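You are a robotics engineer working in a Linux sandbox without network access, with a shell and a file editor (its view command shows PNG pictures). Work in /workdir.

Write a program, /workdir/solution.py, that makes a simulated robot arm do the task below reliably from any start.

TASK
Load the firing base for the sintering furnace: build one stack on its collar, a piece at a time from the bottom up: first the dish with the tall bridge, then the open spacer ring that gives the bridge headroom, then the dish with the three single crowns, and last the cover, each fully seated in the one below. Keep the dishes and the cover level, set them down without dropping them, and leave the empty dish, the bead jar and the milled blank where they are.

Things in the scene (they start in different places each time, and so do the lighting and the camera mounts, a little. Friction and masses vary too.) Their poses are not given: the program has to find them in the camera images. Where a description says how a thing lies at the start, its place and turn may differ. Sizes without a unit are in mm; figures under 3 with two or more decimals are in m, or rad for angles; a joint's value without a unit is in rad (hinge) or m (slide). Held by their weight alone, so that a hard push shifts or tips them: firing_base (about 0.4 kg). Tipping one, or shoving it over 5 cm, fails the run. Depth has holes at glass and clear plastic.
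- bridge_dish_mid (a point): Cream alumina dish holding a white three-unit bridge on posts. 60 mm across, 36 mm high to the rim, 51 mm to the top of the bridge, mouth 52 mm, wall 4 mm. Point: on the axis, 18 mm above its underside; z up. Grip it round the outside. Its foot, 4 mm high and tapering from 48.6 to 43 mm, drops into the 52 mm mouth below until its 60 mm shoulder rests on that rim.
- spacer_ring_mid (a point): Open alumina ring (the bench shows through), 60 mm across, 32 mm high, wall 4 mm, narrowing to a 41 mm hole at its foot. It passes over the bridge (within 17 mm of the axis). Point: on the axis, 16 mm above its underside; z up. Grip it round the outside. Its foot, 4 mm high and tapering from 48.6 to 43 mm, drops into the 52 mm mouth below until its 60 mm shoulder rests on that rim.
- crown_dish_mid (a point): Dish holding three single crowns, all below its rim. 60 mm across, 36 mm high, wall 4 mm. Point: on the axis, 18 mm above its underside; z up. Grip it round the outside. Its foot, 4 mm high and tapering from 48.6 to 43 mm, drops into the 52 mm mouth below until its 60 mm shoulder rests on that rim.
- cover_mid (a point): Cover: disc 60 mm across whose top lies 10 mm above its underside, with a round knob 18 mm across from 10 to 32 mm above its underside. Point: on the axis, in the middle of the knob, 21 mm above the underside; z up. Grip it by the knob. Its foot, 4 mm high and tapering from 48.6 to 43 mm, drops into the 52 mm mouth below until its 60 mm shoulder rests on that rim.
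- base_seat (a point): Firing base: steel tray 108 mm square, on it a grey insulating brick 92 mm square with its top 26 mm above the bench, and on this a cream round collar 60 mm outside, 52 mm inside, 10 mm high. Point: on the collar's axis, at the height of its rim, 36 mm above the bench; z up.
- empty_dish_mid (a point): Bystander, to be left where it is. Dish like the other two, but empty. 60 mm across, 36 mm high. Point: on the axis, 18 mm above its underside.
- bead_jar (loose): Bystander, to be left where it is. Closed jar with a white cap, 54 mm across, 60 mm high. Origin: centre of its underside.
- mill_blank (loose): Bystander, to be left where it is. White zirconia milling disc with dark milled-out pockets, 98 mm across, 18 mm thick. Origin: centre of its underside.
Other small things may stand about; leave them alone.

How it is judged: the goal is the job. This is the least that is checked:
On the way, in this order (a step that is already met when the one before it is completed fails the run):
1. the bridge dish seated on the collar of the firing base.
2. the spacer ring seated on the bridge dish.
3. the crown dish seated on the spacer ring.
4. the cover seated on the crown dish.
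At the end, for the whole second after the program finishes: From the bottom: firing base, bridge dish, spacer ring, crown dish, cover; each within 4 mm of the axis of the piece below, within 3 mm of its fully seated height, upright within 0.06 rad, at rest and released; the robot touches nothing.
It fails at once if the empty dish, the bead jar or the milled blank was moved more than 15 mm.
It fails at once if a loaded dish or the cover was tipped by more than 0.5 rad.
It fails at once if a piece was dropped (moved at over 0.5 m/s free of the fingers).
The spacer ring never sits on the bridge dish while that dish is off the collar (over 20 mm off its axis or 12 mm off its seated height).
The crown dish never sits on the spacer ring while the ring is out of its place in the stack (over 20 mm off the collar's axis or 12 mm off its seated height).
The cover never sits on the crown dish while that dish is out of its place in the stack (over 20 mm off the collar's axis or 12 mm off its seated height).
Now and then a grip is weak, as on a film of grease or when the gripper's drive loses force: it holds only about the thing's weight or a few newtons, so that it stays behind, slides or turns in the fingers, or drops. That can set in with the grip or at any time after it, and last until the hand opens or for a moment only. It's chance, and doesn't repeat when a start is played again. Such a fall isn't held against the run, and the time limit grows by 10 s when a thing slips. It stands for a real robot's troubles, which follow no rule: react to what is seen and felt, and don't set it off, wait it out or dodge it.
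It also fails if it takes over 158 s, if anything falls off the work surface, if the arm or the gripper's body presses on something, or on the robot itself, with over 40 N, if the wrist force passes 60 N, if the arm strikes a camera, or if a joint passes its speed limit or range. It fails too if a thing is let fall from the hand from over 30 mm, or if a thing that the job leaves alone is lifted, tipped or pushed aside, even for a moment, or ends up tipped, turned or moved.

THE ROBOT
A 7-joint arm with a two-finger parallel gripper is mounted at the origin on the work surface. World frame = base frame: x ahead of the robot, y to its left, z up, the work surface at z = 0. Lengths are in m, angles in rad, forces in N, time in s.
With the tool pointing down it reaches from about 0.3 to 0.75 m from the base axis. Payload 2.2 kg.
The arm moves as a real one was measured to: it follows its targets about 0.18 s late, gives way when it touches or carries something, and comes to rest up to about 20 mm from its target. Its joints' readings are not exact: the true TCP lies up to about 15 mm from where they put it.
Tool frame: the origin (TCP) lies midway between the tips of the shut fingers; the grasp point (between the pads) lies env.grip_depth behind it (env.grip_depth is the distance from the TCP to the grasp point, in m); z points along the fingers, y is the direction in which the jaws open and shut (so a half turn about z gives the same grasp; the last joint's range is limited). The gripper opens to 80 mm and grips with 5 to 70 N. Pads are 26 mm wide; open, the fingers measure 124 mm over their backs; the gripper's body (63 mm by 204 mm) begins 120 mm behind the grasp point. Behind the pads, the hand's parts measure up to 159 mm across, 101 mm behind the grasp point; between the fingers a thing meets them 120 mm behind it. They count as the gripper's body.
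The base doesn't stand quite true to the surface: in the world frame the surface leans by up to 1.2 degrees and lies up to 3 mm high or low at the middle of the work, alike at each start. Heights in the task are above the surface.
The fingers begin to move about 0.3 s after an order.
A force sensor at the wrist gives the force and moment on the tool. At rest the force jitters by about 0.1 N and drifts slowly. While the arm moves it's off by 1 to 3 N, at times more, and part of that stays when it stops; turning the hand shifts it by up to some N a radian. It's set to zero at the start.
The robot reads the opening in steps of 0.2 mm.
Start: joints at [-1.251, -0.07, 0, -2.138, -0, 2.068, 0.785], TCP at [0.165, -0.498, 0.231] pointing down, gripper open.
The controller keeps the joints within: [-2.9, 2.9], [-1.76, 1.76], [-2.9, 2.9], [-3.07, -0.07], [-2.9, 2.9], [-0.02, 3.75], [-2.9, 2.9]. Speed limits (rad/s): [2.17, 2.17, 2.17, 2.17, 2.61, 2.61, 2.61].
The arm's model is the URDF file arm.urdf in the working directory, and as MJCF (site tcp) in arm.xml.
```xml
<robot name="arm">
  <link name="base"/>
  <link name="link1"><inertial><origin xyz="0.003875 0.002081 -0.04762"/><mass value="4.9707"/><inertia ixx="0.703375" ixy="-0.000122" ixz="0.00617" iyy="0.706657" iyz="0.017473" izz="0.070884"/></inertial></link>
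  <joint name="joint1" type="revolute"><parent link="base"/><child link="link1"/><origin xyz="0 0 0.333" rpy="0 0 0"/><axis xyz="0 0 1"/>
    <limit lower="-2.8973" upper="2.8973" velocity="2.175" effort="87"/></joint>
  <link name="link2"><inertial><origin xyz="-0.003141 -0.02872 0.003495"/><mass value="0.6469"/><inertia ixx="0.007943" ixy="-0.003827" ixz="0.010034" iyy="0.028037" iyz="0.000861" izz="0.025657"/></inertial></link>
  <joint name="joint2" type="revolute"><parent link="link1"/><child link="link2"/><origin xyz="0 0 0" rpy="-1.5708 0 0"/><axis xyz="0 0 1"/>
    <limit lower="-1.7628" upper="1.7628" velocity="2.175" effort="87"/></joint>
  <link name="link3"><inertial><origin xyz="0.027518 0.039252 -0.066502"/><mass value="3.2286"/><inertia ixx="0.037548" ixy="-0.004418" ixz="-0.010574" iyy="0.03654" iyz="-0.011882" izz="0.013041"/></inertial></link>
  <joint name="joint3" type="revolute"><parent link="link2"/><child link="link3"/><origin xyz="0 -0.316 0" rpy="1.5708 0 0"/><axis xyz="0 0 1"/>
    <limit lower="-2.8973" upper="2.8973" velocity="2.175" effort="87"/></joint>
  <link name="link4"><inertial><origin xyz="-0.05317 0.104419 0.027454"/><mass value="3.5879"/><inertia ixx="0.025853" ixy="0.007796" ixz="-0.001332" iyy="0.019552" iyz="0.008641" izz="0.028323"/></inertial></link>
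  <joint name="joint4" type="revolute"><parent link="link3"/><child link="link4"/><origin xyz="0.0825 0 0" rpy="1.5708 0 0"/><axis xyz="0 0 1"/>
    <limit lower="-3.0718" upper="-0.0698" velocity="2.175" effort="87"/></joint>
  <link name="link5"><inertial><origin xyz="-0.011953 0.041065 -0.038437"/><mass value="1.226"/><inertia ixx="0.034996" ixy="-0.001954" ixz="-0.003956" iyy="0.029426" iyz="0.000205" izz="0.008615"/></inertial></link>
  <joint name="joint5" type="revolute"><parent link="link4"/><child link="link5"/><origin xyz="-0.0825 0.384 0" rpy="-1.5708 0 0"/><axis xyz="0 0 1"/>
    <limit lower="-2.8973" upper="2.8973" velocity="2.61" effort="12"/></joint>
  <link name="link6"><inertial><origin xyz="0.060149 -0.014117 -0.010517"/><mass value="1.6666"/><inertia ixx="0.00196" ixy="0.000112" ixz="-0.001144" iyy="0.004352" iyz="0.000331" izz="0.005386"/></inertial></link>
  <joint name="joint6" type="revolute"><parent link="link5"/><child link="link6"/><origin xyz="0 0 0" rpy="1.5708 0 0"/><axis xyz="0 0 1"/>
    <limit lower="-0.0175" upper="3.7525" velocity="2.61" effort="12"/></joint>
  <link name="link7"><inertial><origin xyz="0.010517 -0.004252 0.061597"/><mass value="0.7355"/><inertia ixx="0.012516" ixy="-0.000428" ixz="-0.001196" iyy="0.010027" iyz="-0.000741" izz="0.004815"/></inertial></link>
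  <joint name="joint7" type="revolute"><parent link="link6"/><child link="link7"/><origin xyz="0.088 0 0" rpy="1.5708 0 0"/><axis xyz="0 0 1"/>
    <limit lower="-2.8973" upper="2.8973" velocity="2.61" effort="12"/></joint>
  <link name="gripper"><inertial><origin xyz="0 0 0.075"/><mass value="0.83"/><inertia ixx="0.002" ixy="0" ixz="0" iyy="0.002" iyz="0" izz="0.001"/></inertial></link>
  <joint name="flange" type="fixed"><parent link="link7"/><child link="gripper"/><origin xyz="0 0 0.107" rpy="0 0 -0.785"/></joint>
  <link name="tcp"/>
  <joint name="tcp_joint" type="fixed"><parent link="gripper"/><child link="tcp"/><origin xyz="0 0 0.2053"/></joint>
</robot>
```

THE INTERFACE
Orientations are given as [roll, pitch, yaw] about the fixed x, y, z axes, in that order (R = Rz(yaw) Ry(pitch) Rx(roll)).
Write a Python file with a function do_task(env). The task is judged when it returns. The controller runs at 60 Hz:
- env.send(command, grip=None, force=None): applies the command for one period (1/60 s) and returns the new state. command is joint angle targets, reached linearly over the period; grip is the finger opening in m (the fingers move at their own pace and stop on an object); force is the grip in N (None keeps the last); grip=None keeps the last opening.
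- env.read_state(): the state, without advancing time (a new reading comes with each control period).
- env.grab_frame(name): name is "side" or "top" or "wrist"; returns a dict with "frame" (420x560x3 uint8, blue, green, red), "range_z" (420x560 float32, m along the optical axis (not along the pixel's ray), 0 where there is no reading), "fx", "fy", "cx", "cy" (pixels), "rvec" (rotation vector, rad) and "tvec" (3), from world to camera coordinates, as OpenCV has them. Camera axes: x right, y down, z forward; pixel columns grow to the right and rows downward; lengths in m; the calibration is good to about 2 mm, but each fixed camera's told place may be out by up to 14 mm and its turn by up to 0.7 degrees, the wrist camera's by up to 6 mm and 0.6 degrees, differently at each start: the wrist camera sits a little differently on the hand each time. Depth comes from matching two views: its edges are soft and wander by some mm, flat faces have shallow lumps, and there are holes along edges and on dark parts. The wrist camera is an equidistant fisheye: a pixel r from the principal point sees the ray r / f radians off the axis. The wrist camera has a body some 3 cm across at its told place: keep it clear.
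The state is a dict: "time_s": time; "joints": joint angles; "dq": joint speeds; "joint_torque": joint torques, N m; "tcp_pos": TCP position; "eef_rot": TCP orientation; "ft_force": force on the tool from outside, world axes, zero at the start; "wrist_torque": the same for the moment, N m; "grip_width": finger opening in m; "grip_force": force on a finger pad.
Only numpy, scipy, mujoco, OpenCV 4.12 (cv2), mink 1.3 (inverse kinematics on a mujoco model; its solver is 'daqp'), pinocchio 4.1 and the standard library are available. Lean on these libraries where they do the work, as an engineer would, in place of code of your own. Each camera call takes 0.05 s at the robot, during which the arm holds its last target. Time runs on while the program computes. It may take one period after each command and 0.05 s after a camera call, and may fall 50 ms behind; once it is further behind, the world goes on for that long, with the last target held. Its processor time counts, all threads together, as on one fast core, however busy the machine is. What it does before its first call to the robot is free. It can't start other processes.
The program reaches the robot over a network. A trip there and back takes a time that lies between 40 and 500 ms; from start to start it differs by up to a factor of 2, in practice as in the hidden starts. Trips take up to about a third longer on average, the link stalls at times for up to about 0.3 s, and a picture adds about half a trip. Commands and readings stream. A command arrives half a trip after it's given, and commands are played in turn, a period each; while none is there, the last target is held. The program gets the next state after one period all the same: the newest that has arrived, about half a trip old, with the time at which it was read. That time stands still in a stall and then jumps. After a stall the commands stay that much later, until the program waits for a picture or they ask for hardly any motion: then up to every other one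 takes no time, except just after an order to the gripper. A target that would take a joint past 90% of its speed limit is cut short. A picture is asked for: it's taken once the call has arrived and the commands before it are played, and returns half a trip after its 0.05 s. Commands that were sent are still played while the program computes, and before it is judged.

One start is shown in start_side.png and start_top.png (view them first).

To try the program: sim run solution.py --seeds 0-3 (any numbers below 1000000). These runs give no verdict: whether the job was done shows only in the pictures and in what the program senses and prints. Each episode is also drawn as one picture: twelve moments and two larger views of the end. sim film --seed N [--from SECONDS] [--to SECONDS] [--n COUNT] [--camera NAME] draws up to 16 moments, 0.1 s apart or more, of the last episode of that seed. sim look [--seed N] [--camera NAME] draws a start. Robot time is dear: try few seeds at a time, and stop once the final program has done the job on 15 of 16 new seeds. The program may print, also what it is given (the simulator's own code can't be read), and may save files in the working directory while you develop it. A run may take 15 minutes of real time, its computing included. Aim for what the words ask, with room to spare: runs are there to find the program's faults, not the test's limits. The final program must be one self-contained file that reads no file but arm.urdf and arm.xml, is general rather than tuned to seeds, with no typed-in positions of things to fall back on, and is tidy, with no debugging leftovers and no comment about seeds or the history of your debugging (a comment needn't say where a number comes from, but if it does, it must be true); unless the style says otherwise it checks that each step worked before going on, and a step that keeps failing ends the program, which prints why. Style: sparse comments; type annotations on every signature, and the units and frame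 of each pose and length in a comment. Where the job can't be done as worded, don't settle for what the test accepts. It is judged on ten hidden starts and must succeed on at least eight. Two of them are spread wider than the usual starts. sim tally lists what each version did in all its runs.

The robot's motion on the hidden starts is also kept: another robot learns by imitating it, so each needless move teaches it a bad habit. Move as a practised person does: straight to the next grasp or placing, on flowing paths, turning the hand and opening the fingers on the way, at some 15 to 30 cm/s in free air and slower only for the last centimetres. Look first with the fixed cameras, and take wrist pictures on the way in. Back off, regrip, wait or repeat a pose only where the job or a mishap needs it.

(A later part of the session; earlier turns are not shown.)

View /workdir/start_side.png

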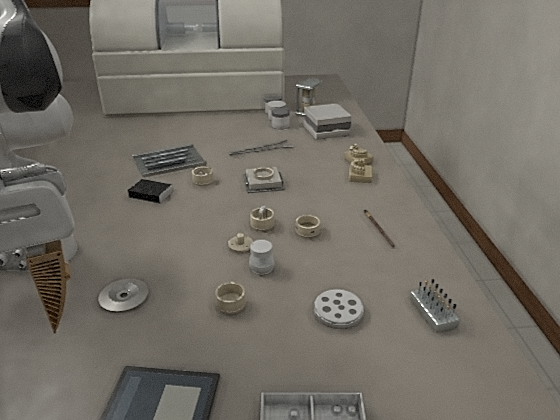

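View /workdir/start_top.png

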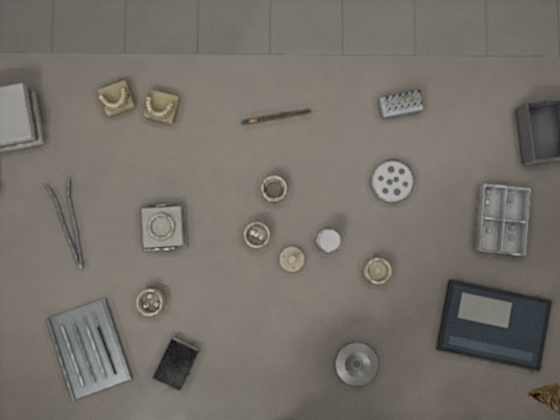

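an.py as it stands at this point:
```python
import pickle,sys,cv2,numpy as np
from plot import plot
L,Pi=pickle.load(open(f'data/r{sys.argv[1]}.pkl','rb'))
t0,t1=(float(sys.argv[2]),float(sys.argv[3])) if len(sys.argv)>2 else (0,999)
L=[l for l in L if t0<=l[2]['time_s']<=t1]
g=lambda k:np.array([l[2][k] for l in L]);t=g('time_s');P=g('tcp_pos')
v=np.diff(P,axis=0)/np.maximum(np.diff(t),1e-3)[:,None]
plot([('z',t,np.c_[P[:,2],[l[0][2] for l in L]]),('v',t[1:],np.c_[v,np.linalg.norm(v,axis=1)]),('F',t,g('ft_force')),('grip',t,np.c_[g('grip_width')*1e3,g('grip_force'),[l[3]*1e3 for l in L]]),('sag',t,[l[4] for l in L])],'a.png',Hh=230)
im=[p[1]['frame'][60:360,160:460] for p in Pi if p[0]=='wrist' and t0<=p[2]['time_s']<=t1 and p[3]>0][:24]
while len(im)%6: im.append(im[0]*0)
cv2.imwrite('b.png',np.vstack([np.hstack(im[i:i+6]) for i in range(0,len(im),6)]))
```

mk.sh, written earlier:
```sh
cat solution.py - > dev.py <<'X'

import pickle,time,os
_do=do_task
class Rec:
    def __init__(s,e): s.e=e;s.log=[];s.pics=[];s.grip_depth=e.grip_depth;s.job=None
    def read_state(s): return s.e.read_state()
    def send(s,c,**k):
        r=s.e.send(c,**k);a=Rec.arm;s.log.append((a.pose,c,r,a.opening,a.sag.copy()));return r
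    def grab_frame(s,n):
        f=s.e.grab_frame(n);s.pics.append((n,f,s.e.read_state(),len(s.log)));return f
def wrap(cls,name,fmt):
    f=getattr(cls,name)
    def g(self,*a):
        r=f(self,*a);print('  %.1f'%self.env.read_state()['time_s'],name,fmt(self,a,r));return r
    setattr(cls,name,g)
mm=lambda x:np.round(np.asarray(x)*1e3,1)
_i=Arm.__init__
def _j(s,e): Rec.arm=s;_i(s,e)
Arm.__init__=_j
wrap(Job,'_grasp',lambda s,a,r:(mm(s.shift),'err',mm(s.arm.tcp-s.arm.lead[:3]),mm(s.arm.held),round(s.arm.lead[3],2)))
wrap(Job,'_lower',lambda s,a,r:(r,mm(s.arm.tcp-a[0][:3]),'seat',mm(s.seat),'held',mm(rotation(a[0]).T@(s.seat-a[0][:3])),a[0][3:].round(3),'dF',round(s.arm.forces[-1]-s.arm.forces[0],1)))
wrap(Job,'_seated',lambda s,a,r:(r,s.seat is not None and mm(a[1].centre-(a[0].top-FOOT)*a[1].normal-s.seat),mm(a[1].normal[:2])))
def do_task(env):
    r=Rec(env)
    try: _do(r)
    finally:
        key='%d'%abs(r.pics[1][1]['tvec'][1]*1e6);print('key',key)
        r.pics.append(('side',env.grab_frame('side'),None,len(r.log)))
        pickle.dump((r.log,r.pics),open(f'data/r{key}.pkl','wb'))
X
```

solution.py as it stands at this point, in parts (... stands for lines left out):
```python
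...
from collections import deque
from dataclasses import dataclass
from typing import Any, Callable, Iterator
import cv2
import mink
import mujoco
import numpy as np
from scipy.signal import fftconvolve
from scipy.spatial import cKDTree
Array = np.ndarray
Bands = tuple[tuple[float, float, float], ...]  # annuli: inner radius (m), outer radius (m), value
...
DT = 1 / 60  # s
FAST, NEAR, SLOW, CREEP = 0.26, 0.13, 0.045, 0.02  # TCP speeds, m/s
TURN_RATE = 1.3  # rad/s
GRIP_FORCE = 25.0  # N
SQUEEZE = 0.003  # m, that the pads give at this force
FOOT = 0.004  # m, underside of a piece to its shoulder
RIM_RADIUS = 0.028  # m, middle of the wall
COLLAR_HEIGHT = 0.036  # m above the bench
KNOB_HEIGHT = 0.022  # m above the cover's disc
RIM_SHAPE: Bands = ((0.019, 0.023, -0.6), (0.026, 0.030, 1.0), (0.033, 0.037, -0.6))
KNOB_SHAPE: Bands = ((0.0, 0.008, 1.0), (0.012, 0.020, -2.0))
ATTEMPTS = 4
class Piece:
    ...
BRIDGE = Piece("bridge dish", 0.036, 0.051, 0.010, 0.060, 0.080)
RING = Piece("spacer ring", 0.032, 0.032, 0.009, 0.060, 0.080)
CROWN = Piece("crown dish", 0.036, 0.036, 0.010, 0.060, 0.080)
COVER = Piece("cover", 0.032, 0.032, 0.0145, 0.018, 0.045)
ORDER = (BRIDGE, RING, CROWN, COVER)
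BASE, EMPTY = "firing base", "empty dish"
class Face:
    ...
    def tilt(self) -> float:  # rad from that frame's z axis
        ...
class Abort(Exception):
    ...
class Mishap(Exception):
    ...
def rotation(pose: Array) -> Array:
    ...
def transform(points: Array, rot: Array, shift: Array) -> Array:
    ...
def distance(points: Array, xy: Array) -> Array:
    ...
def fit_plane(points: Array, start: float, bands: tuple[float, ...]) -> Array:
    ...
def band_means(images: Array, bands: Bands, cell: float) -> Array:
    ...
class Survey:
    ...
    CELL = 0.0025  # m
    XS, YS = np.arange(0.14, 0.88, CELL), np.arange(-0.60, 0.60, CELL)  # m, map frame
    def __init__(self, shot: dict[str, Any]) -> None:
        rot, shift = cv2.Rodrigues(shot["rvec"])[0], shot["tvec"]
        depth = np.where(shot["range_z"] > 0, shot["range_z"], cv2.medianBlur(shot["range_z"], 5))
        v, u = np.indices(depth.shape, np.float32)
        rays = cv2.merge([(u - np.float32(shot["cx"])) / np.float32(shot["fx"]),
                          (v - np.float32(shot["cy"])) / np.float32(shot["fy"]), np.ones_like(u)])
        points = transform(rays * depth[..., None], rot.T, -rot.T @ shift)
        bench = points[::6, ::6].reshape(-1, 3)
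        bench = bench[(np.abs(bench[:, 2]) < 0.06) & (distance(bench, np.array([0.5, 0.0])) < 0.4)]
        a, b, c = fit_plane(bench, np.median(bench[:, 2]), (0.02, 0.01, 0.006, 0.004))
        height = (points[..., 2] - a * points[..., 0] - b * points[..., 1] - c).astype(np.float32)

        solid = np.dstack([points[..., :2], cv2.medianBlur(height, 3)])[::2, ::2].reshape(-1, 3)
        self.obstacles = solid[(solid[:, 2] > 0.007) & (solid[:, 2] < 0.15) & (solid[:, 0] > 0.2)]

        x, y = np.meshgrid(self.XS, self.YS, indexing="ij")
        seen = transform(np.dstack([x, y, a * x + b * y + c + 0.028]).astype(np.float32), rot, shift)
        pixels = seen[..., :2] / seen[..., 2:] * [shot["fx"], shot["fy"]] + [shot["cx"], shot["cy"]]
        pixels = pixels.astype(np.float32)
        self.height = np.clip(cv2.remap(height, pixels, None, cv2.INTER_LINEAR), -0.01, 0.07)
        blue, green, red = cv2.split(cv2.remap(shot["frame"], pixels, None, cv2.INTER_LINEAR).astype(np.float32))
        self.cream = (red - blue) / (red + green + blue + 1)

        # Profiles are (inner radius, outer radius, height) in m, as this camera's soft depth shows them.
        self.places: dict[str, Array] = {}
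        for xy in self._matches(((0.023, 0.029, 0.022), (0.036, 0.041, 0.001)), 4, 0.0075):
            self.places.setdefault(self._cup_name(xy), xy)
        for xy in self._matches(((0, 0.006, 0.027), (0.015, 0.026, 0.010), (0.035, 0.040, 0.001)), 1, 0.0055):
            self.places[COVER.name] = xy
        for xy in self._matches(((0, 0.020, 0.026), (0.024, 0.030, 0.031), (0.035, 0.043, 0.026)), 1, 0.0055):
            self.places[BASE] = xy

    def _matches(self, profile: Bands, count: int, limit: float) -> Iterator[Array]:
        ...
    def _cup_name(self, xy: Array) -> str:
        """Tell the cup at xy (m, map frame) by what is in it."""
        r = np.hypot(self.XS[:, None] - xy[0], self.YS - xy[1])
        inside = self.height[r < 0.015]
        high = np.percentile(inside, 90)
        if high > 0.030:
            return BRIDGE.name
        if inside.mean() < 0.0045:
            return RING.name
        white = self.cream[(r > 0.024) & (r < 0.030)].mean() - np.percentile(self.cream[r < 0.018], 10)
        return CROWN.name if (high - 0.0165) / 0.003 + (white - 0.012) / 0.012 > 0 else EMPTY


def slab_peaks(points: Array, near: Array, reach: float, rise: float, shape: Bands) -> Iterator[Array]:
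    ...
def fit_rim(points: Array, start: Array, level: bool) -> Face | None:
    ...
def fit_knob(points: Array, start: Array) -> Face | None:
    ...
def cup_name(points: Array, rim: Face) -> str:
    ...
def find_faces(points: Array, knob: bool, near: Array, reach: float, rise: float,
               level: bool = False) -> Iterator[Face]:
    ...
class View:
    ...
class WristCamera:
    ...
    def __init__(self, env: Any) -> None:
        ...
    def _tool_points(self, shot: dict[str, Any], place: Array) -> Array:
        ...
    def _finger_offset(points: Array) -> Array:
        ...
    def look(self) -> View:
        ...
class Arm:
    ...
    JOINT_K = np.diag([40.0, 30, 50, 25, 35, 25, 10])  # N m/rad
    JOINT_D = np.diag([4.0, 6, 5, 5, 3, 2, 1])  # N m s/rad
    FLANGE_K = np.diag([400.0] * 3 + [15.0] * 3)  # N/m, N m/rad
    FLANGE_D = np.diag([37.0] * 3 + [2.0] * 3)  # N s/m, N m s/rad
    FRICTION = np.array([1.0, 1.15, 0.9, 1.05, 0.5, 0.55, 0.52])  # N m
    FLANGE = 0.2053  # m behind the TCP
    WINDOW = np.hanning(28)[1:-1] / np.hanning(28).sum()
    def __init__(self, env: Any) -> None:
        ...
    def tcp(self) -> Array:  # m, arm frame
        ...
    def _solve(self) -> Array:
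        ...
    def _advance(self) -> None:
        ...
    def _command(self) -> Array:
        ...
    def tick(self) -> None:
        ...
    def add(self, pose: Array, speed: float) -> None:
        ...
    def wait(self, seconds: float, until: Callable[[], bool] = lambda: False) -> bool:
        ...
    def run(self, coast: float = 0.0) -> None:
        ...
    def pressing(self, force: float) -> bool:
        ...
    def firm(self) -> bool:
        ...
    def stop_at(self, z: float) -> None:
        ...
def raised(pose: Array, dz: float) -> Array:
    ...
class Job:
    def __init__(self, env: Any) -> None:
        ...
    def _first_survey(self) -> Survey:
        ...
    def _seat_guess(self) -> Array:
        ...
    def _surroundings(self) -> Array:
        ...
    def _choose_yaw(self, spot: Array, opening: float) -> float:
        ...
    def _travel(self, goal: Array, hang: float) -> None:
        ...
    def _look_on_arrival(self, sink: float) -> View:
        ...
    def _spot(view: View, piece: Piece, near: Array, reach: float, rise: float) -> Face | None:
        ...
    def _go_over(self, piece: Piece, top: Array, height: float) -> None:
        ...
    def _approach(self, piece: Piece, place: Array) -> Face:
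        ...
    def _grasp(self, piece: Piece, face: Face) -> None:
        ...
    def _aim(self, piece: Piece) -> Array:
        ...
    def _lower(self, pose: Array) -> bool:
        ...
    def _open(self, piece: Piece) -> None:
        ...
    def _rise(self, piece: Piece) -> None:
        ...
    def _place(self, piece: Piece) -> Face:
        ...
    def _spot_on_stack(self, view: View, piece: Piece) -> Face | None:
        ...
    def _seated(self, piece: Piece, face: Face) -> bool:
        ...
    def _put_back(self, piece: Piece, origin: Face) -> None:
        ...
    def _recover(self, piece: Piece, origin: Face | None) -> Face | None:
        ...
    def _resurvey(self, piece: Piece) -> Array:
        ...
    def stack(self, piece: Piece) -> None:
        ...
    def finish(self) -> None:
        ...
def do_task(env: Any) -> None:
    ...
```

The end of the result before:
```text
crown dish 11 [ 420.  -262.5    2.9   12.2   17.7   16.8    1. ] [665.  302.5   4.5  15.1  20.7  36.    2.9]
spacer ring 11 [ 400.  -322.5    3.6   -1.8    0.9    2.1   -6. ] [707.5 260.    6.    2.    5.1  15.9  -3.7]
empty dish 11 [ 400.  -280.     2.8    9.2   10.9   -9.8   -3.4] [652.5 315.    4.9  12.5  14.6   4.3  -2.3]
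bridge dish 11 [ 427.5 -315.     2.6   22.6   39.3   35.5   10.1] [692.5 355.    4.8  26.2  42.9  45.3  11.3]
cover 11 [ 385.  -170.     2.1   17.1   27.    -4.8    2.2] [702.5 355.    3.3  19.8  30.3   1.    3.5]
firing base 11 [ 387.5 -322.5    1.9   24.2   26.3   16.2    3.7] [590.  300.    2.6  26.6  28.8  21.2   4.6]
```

```bash
cd /workdir; sed -i 's/((0.023, 0.029, 0.022), (0.036, 0.041, 0.001)), 4, 0.0075)/((0.023, 0.029, 0.0205), (0.036, 0.041, 0.001)), 4, 0.008)/; s/inside.mean() < 0.0045/inside.mean() < 0.0055/' solution.py; sh mk.sh
cat dev.py - > inj1.py <<'E'
_aim=Job._aim;done=set()
def aim(s,p):
    r=_aim(s,p)
    if p.name not in done and p in (BRIDGE,COVER): done.add(p.name);r=r+[.009,0,0,0,0];print('INJECT aim error')
    return r
Job._aim=aim
_sp=Job._spot;cnt=[0]
def sp(v,p,*a):
    if p is CROWN and cnt[0]<2: cnt[0]+=1;print('INJECT blind');return None
    return _sp(v,p,*a)
Job._spot=staticmethod(sp)
E
cat dev.py - > inj2.py <<'E'
_s=Rec.send;n={}
def send(s,c,**k):
    h=Rec.arm.held
    if h is not None:
        n[h.name]=n.get(h.name,0)+1
        if 30<n[h.name]<46: k['grip']=h.width+.006
    return _s(s,c,**k)
Rec.send=send
E
sim run inj1.py --seeds 7-7; sim run inj2.py --seeds 8-8
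```

```text
seed 7: ran (45.76 s, 0.07 s of it while the program computed)
  peaks (forces smoothed over 0.04 s; joint_speed as a share of its limit): {'wrist_N': 4.69, 'joint_speed': 0.43}
  printed:
      5.2 _grasp [ 7.6 -3.3  5.3] err [  0.6   0.  -46.2] 57.1 -1.22
    INJECT aim error
      9.8 _lower False [ 1.7 -0.6  3.6] seat [ 534.1 -280.7   40.4] held [-3.7  8.4  5.4] [-1.219  0.   ] dF -0.1
    bridge dish: it stopped short of its seat
      11.9 _lower True [-0.2  0.1  0.5] seat [ 533.4 -281.    40.2] held [-0.7 -0.1  5.4] [-1.219  0.   ] dF 3.1
      13.0 _seated True [ 0.3 -0.4  0.2] [ 5.6 15.9]
    bridge dish: seated
      16.8 _grasp [ 5.1 -8.8  3.9] err [  0.7   0.1 -44.9] 57.8 0.20
      19.6 _lower True [-0.3 -0.3  0.5] seat [ 533.5 -281.5   71.9] held [-0.2 -0.1  5.6] [0.197 0.   ] dF 2.4
      20.2 _seated True [-0.  -0.5  0.5] [ 4.6 11.9]
    spacer ring: seated
    INJECT blind
    crown dish: it is not where the top camera showed it
    INJECT blind
    crown dish: the grip is weak
      30.1 _grasp [ 4.  -4.1  4.6] err [  0.2  -0.2 -45.5] 56.3 -1.25
      32.4 _lower True [-0.2  1.3 -0.2] seat [ 533.  -282.5  100.6] held [-0.4 -0.   5.9] [-1.251  0.   ] dF 4.4
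      33.1 _seated True [ 0.2  1.1 -0.2] [ 6.2 14.4]
    crown dish: seated
      36.5 _grasp [  5.4 -11.8   3.9] err [  0.1   0.6 -45.7] 12.4 -1.25
    INJECT aim error
      40.7 _lower False [ 0.4 -0.2  3.8] seat [ 533.1 -280.7  132.3] held [-2.3  8.5 10.5] [-1.251  0.   ] dF -0.2
    cover: it stopped short of its seat
      42.5 _lower True [ 0.  -0.6  0.6] seat [ 533.1 -280.9  132.1] held [ 0.4  0.  10.5] [-1.251  0.   ] dF 3.5
      43.2 _seated True [-0.5 -0.3  0.6] [8.5 7.9]
    cover: seated
      44.2 _seated True [ 0.1 -0.4  0.6] [5.6 9.4]
    The stack is complete.
    key 543606
seed 7 drawn, picture: /workdir/pics/film_18_7.png
1 run
seed 8: ran (11.3 s, 0.05 s of it while the program computed)
  peaks (forces smoothed over 0.04 s; joint_speed as a share of its limit): {'wrist_N': 3.32, 'joint_speed': 0.52}
  printed:
      4.5 _grasp [ 2.7 -2.7  2.5] err [  0.4   0.2 -46.3] 57.1 -1.14
    bridge dish: it slipped from the fingers
    Stopped: the bridge dish is nowhere to be seen standing upright
    key 543979
seed 8 drawn, picture: /workdir/pics/film_19_8.png
1 run
```

```bash
cd /workdir; python an.py 543979; sim film --seed 8 --from 4.8 --to 7.0 --n 12 --camera wrist
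```

View /workdir/pics/film_19_8.png

```text
picture: /workdir/pics/part_1_8.png
```

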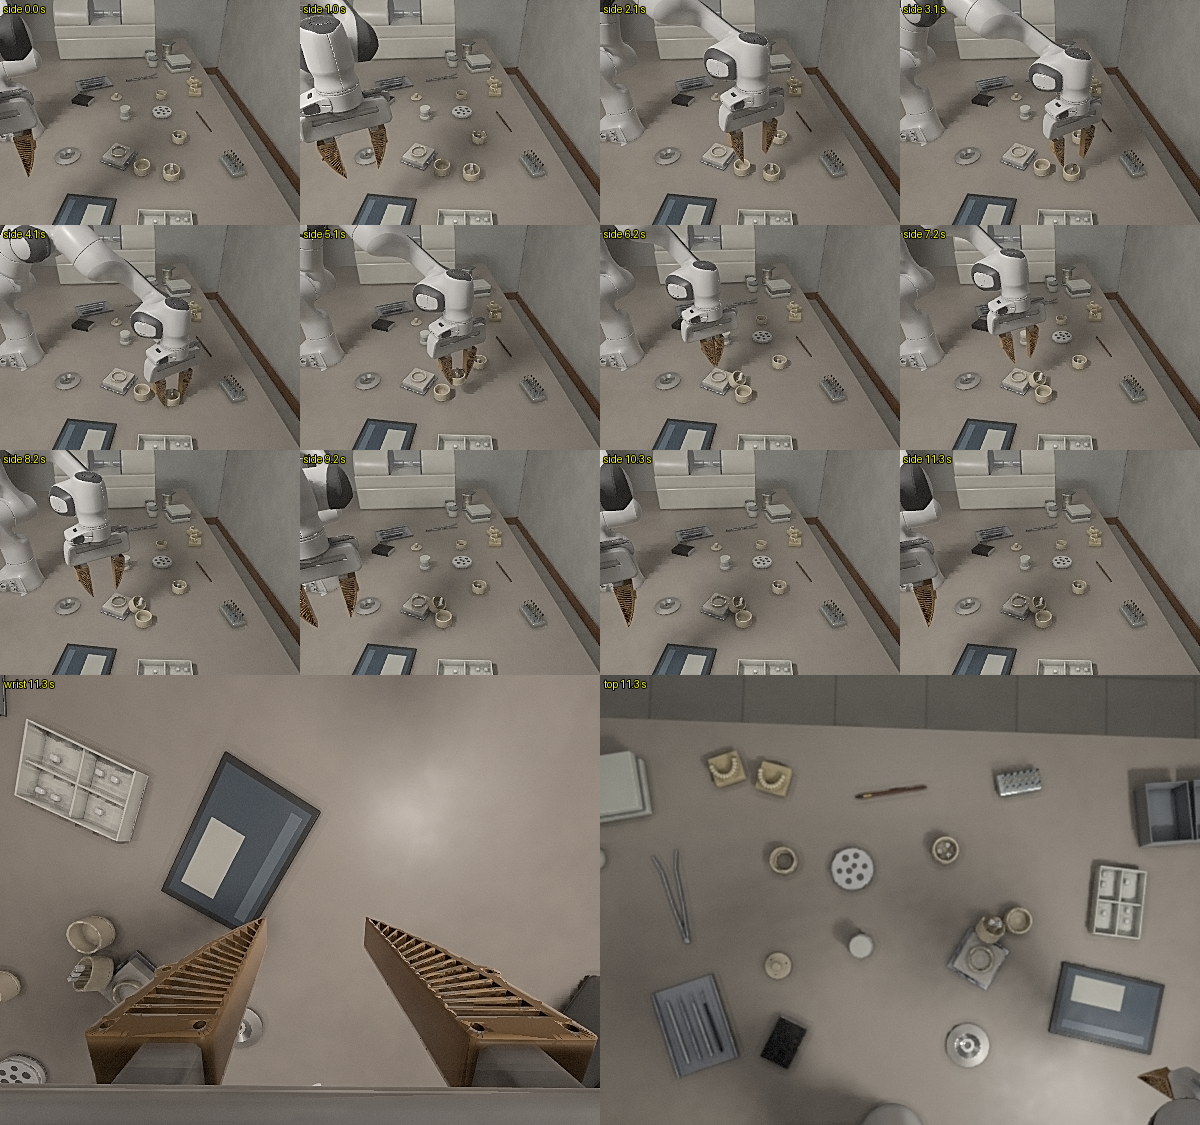

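```bash
cd /workdir; sed -i 's/if h is not None:$/if h is not None and h is not BRIDGE:/' inj2.py; sim run inj2.py --seeds 4-4; python an.py 543606 27 33
```

View /workdir/a.png

```text
seed 4: ran (57.78 s, 0.08 s of it while the program computed)
  peaks (forces smoothed over 0.04 s; joint_speed as a share of its limit): {'wrist_N': 18.53, 'joint_speed': 0.46}
  printed:
      5.9 _grasp [15.9 -8.1  4.1] err [  0.    0.5 -46.5] 58.0 -1.30
      8.5 _lower True [0.2 0.3 0.6] seat [444.8 262.4  41.8] held [-0.2 -0.2  4.7] [-1.073  0.   ] dF 2.9
      9.0 _seated True [0.8 0.6 0.5] [-5.6 -2. ]
    bridge dish: seated
    spacer ring: the grip is weak
      14.2 _grasp [17.2 -8.5  2.1] err [ -0.3   0.3 -45.3] 56.3 -0.57
    spacer ring: it slipped from the fingers
      17.3 _seated False [ 168.4 -131.4  -66.8] [ 7.6 -2.6]
      19.4 _grasp [17.2 -8.5  2.1] err [ -0.1  -0.3 -45.8] 56.6 -1.14
      22.3 _lower True [-0.3  0.4  0.6] seat [446.9 263.1  73.7] held [-0.  -0.2  4.2] [-1.067  0.   ] dF 3.0
      22.9 _seated True [-0.1  0.8  0.7] [-6.2  0. ]
    spacer ring: seated
      26.8 _grasp [ 14.  -10.8   3.7] err [  0.3   0.2 -44.7] 56.8 -1.07
    crown dish: it slipped from the fingers
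      29.9 _seated False [  16.2 -252.   -94.4] [ 6.7 -2.8]
      32.1 _grasp [ 14.  -10.8   3.7] err [  0.4   0.5 -45.9] 57.1 -0.92
      35.3 _lower True [0.3 0.3 0.4] seat [447.5 264.  102. ] held [ 0.2 -0.3  5.2] [-0.925  0.   ] dF 2.7
      36.3 _seated True [1.1 0.5 0.4] [-6.4 -2.1]
    crown dish: seated
      40.8 _grasp [ 17.5 -13.1   2.7] err [ -0.1   0.3 -45.7] 12.6 -0.92
    cover: it slipped from the fingers
      43.1 _seated False [  79.8 -325.1 -119. ] [190.  102.2]
      45.5 _grasp [ 17.5 -13.1   2.7] err [  4.3   0.1 -37.7] 14.1 -1.51
    cover: it slipped from the fingers
      49.9 _seated False [ 104.4 -330.9 -134.1] [-107.1    3.5]
    cover: the fingers did not get down round it
    Stopped: the cover is nowhere to be seen standing upright
    key 545316
seed 4 drawn, picture: /workdir/pics/film_20_4.png
1 run
```

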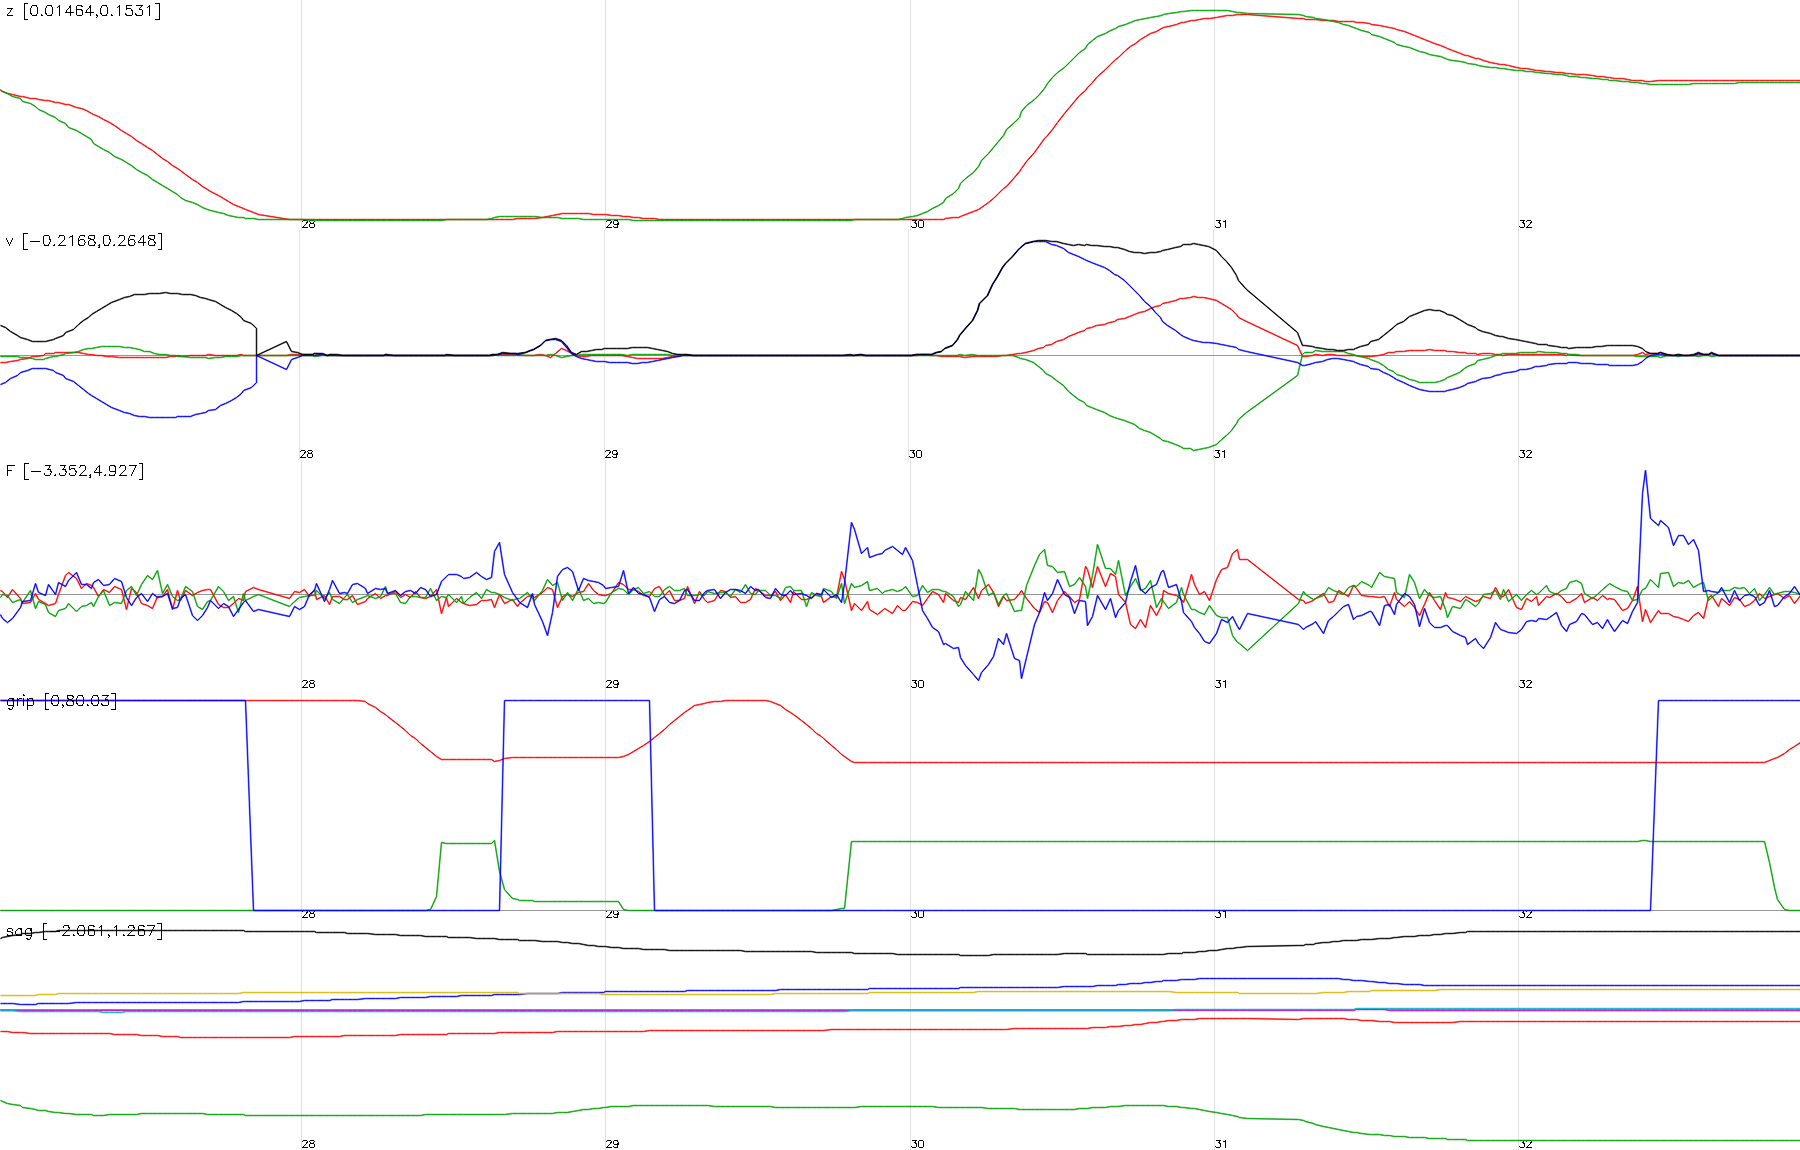

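```bash
cd /workdir; python an.py 545316 39 58; sim film --seed 4 --from 41.2 --to 52 --n 16 --camera wrist
```

View /workdir/a.png

View /workdir/pics/part_2_4.png

```text
picture: /workdir/pics/part_2_4.png
```

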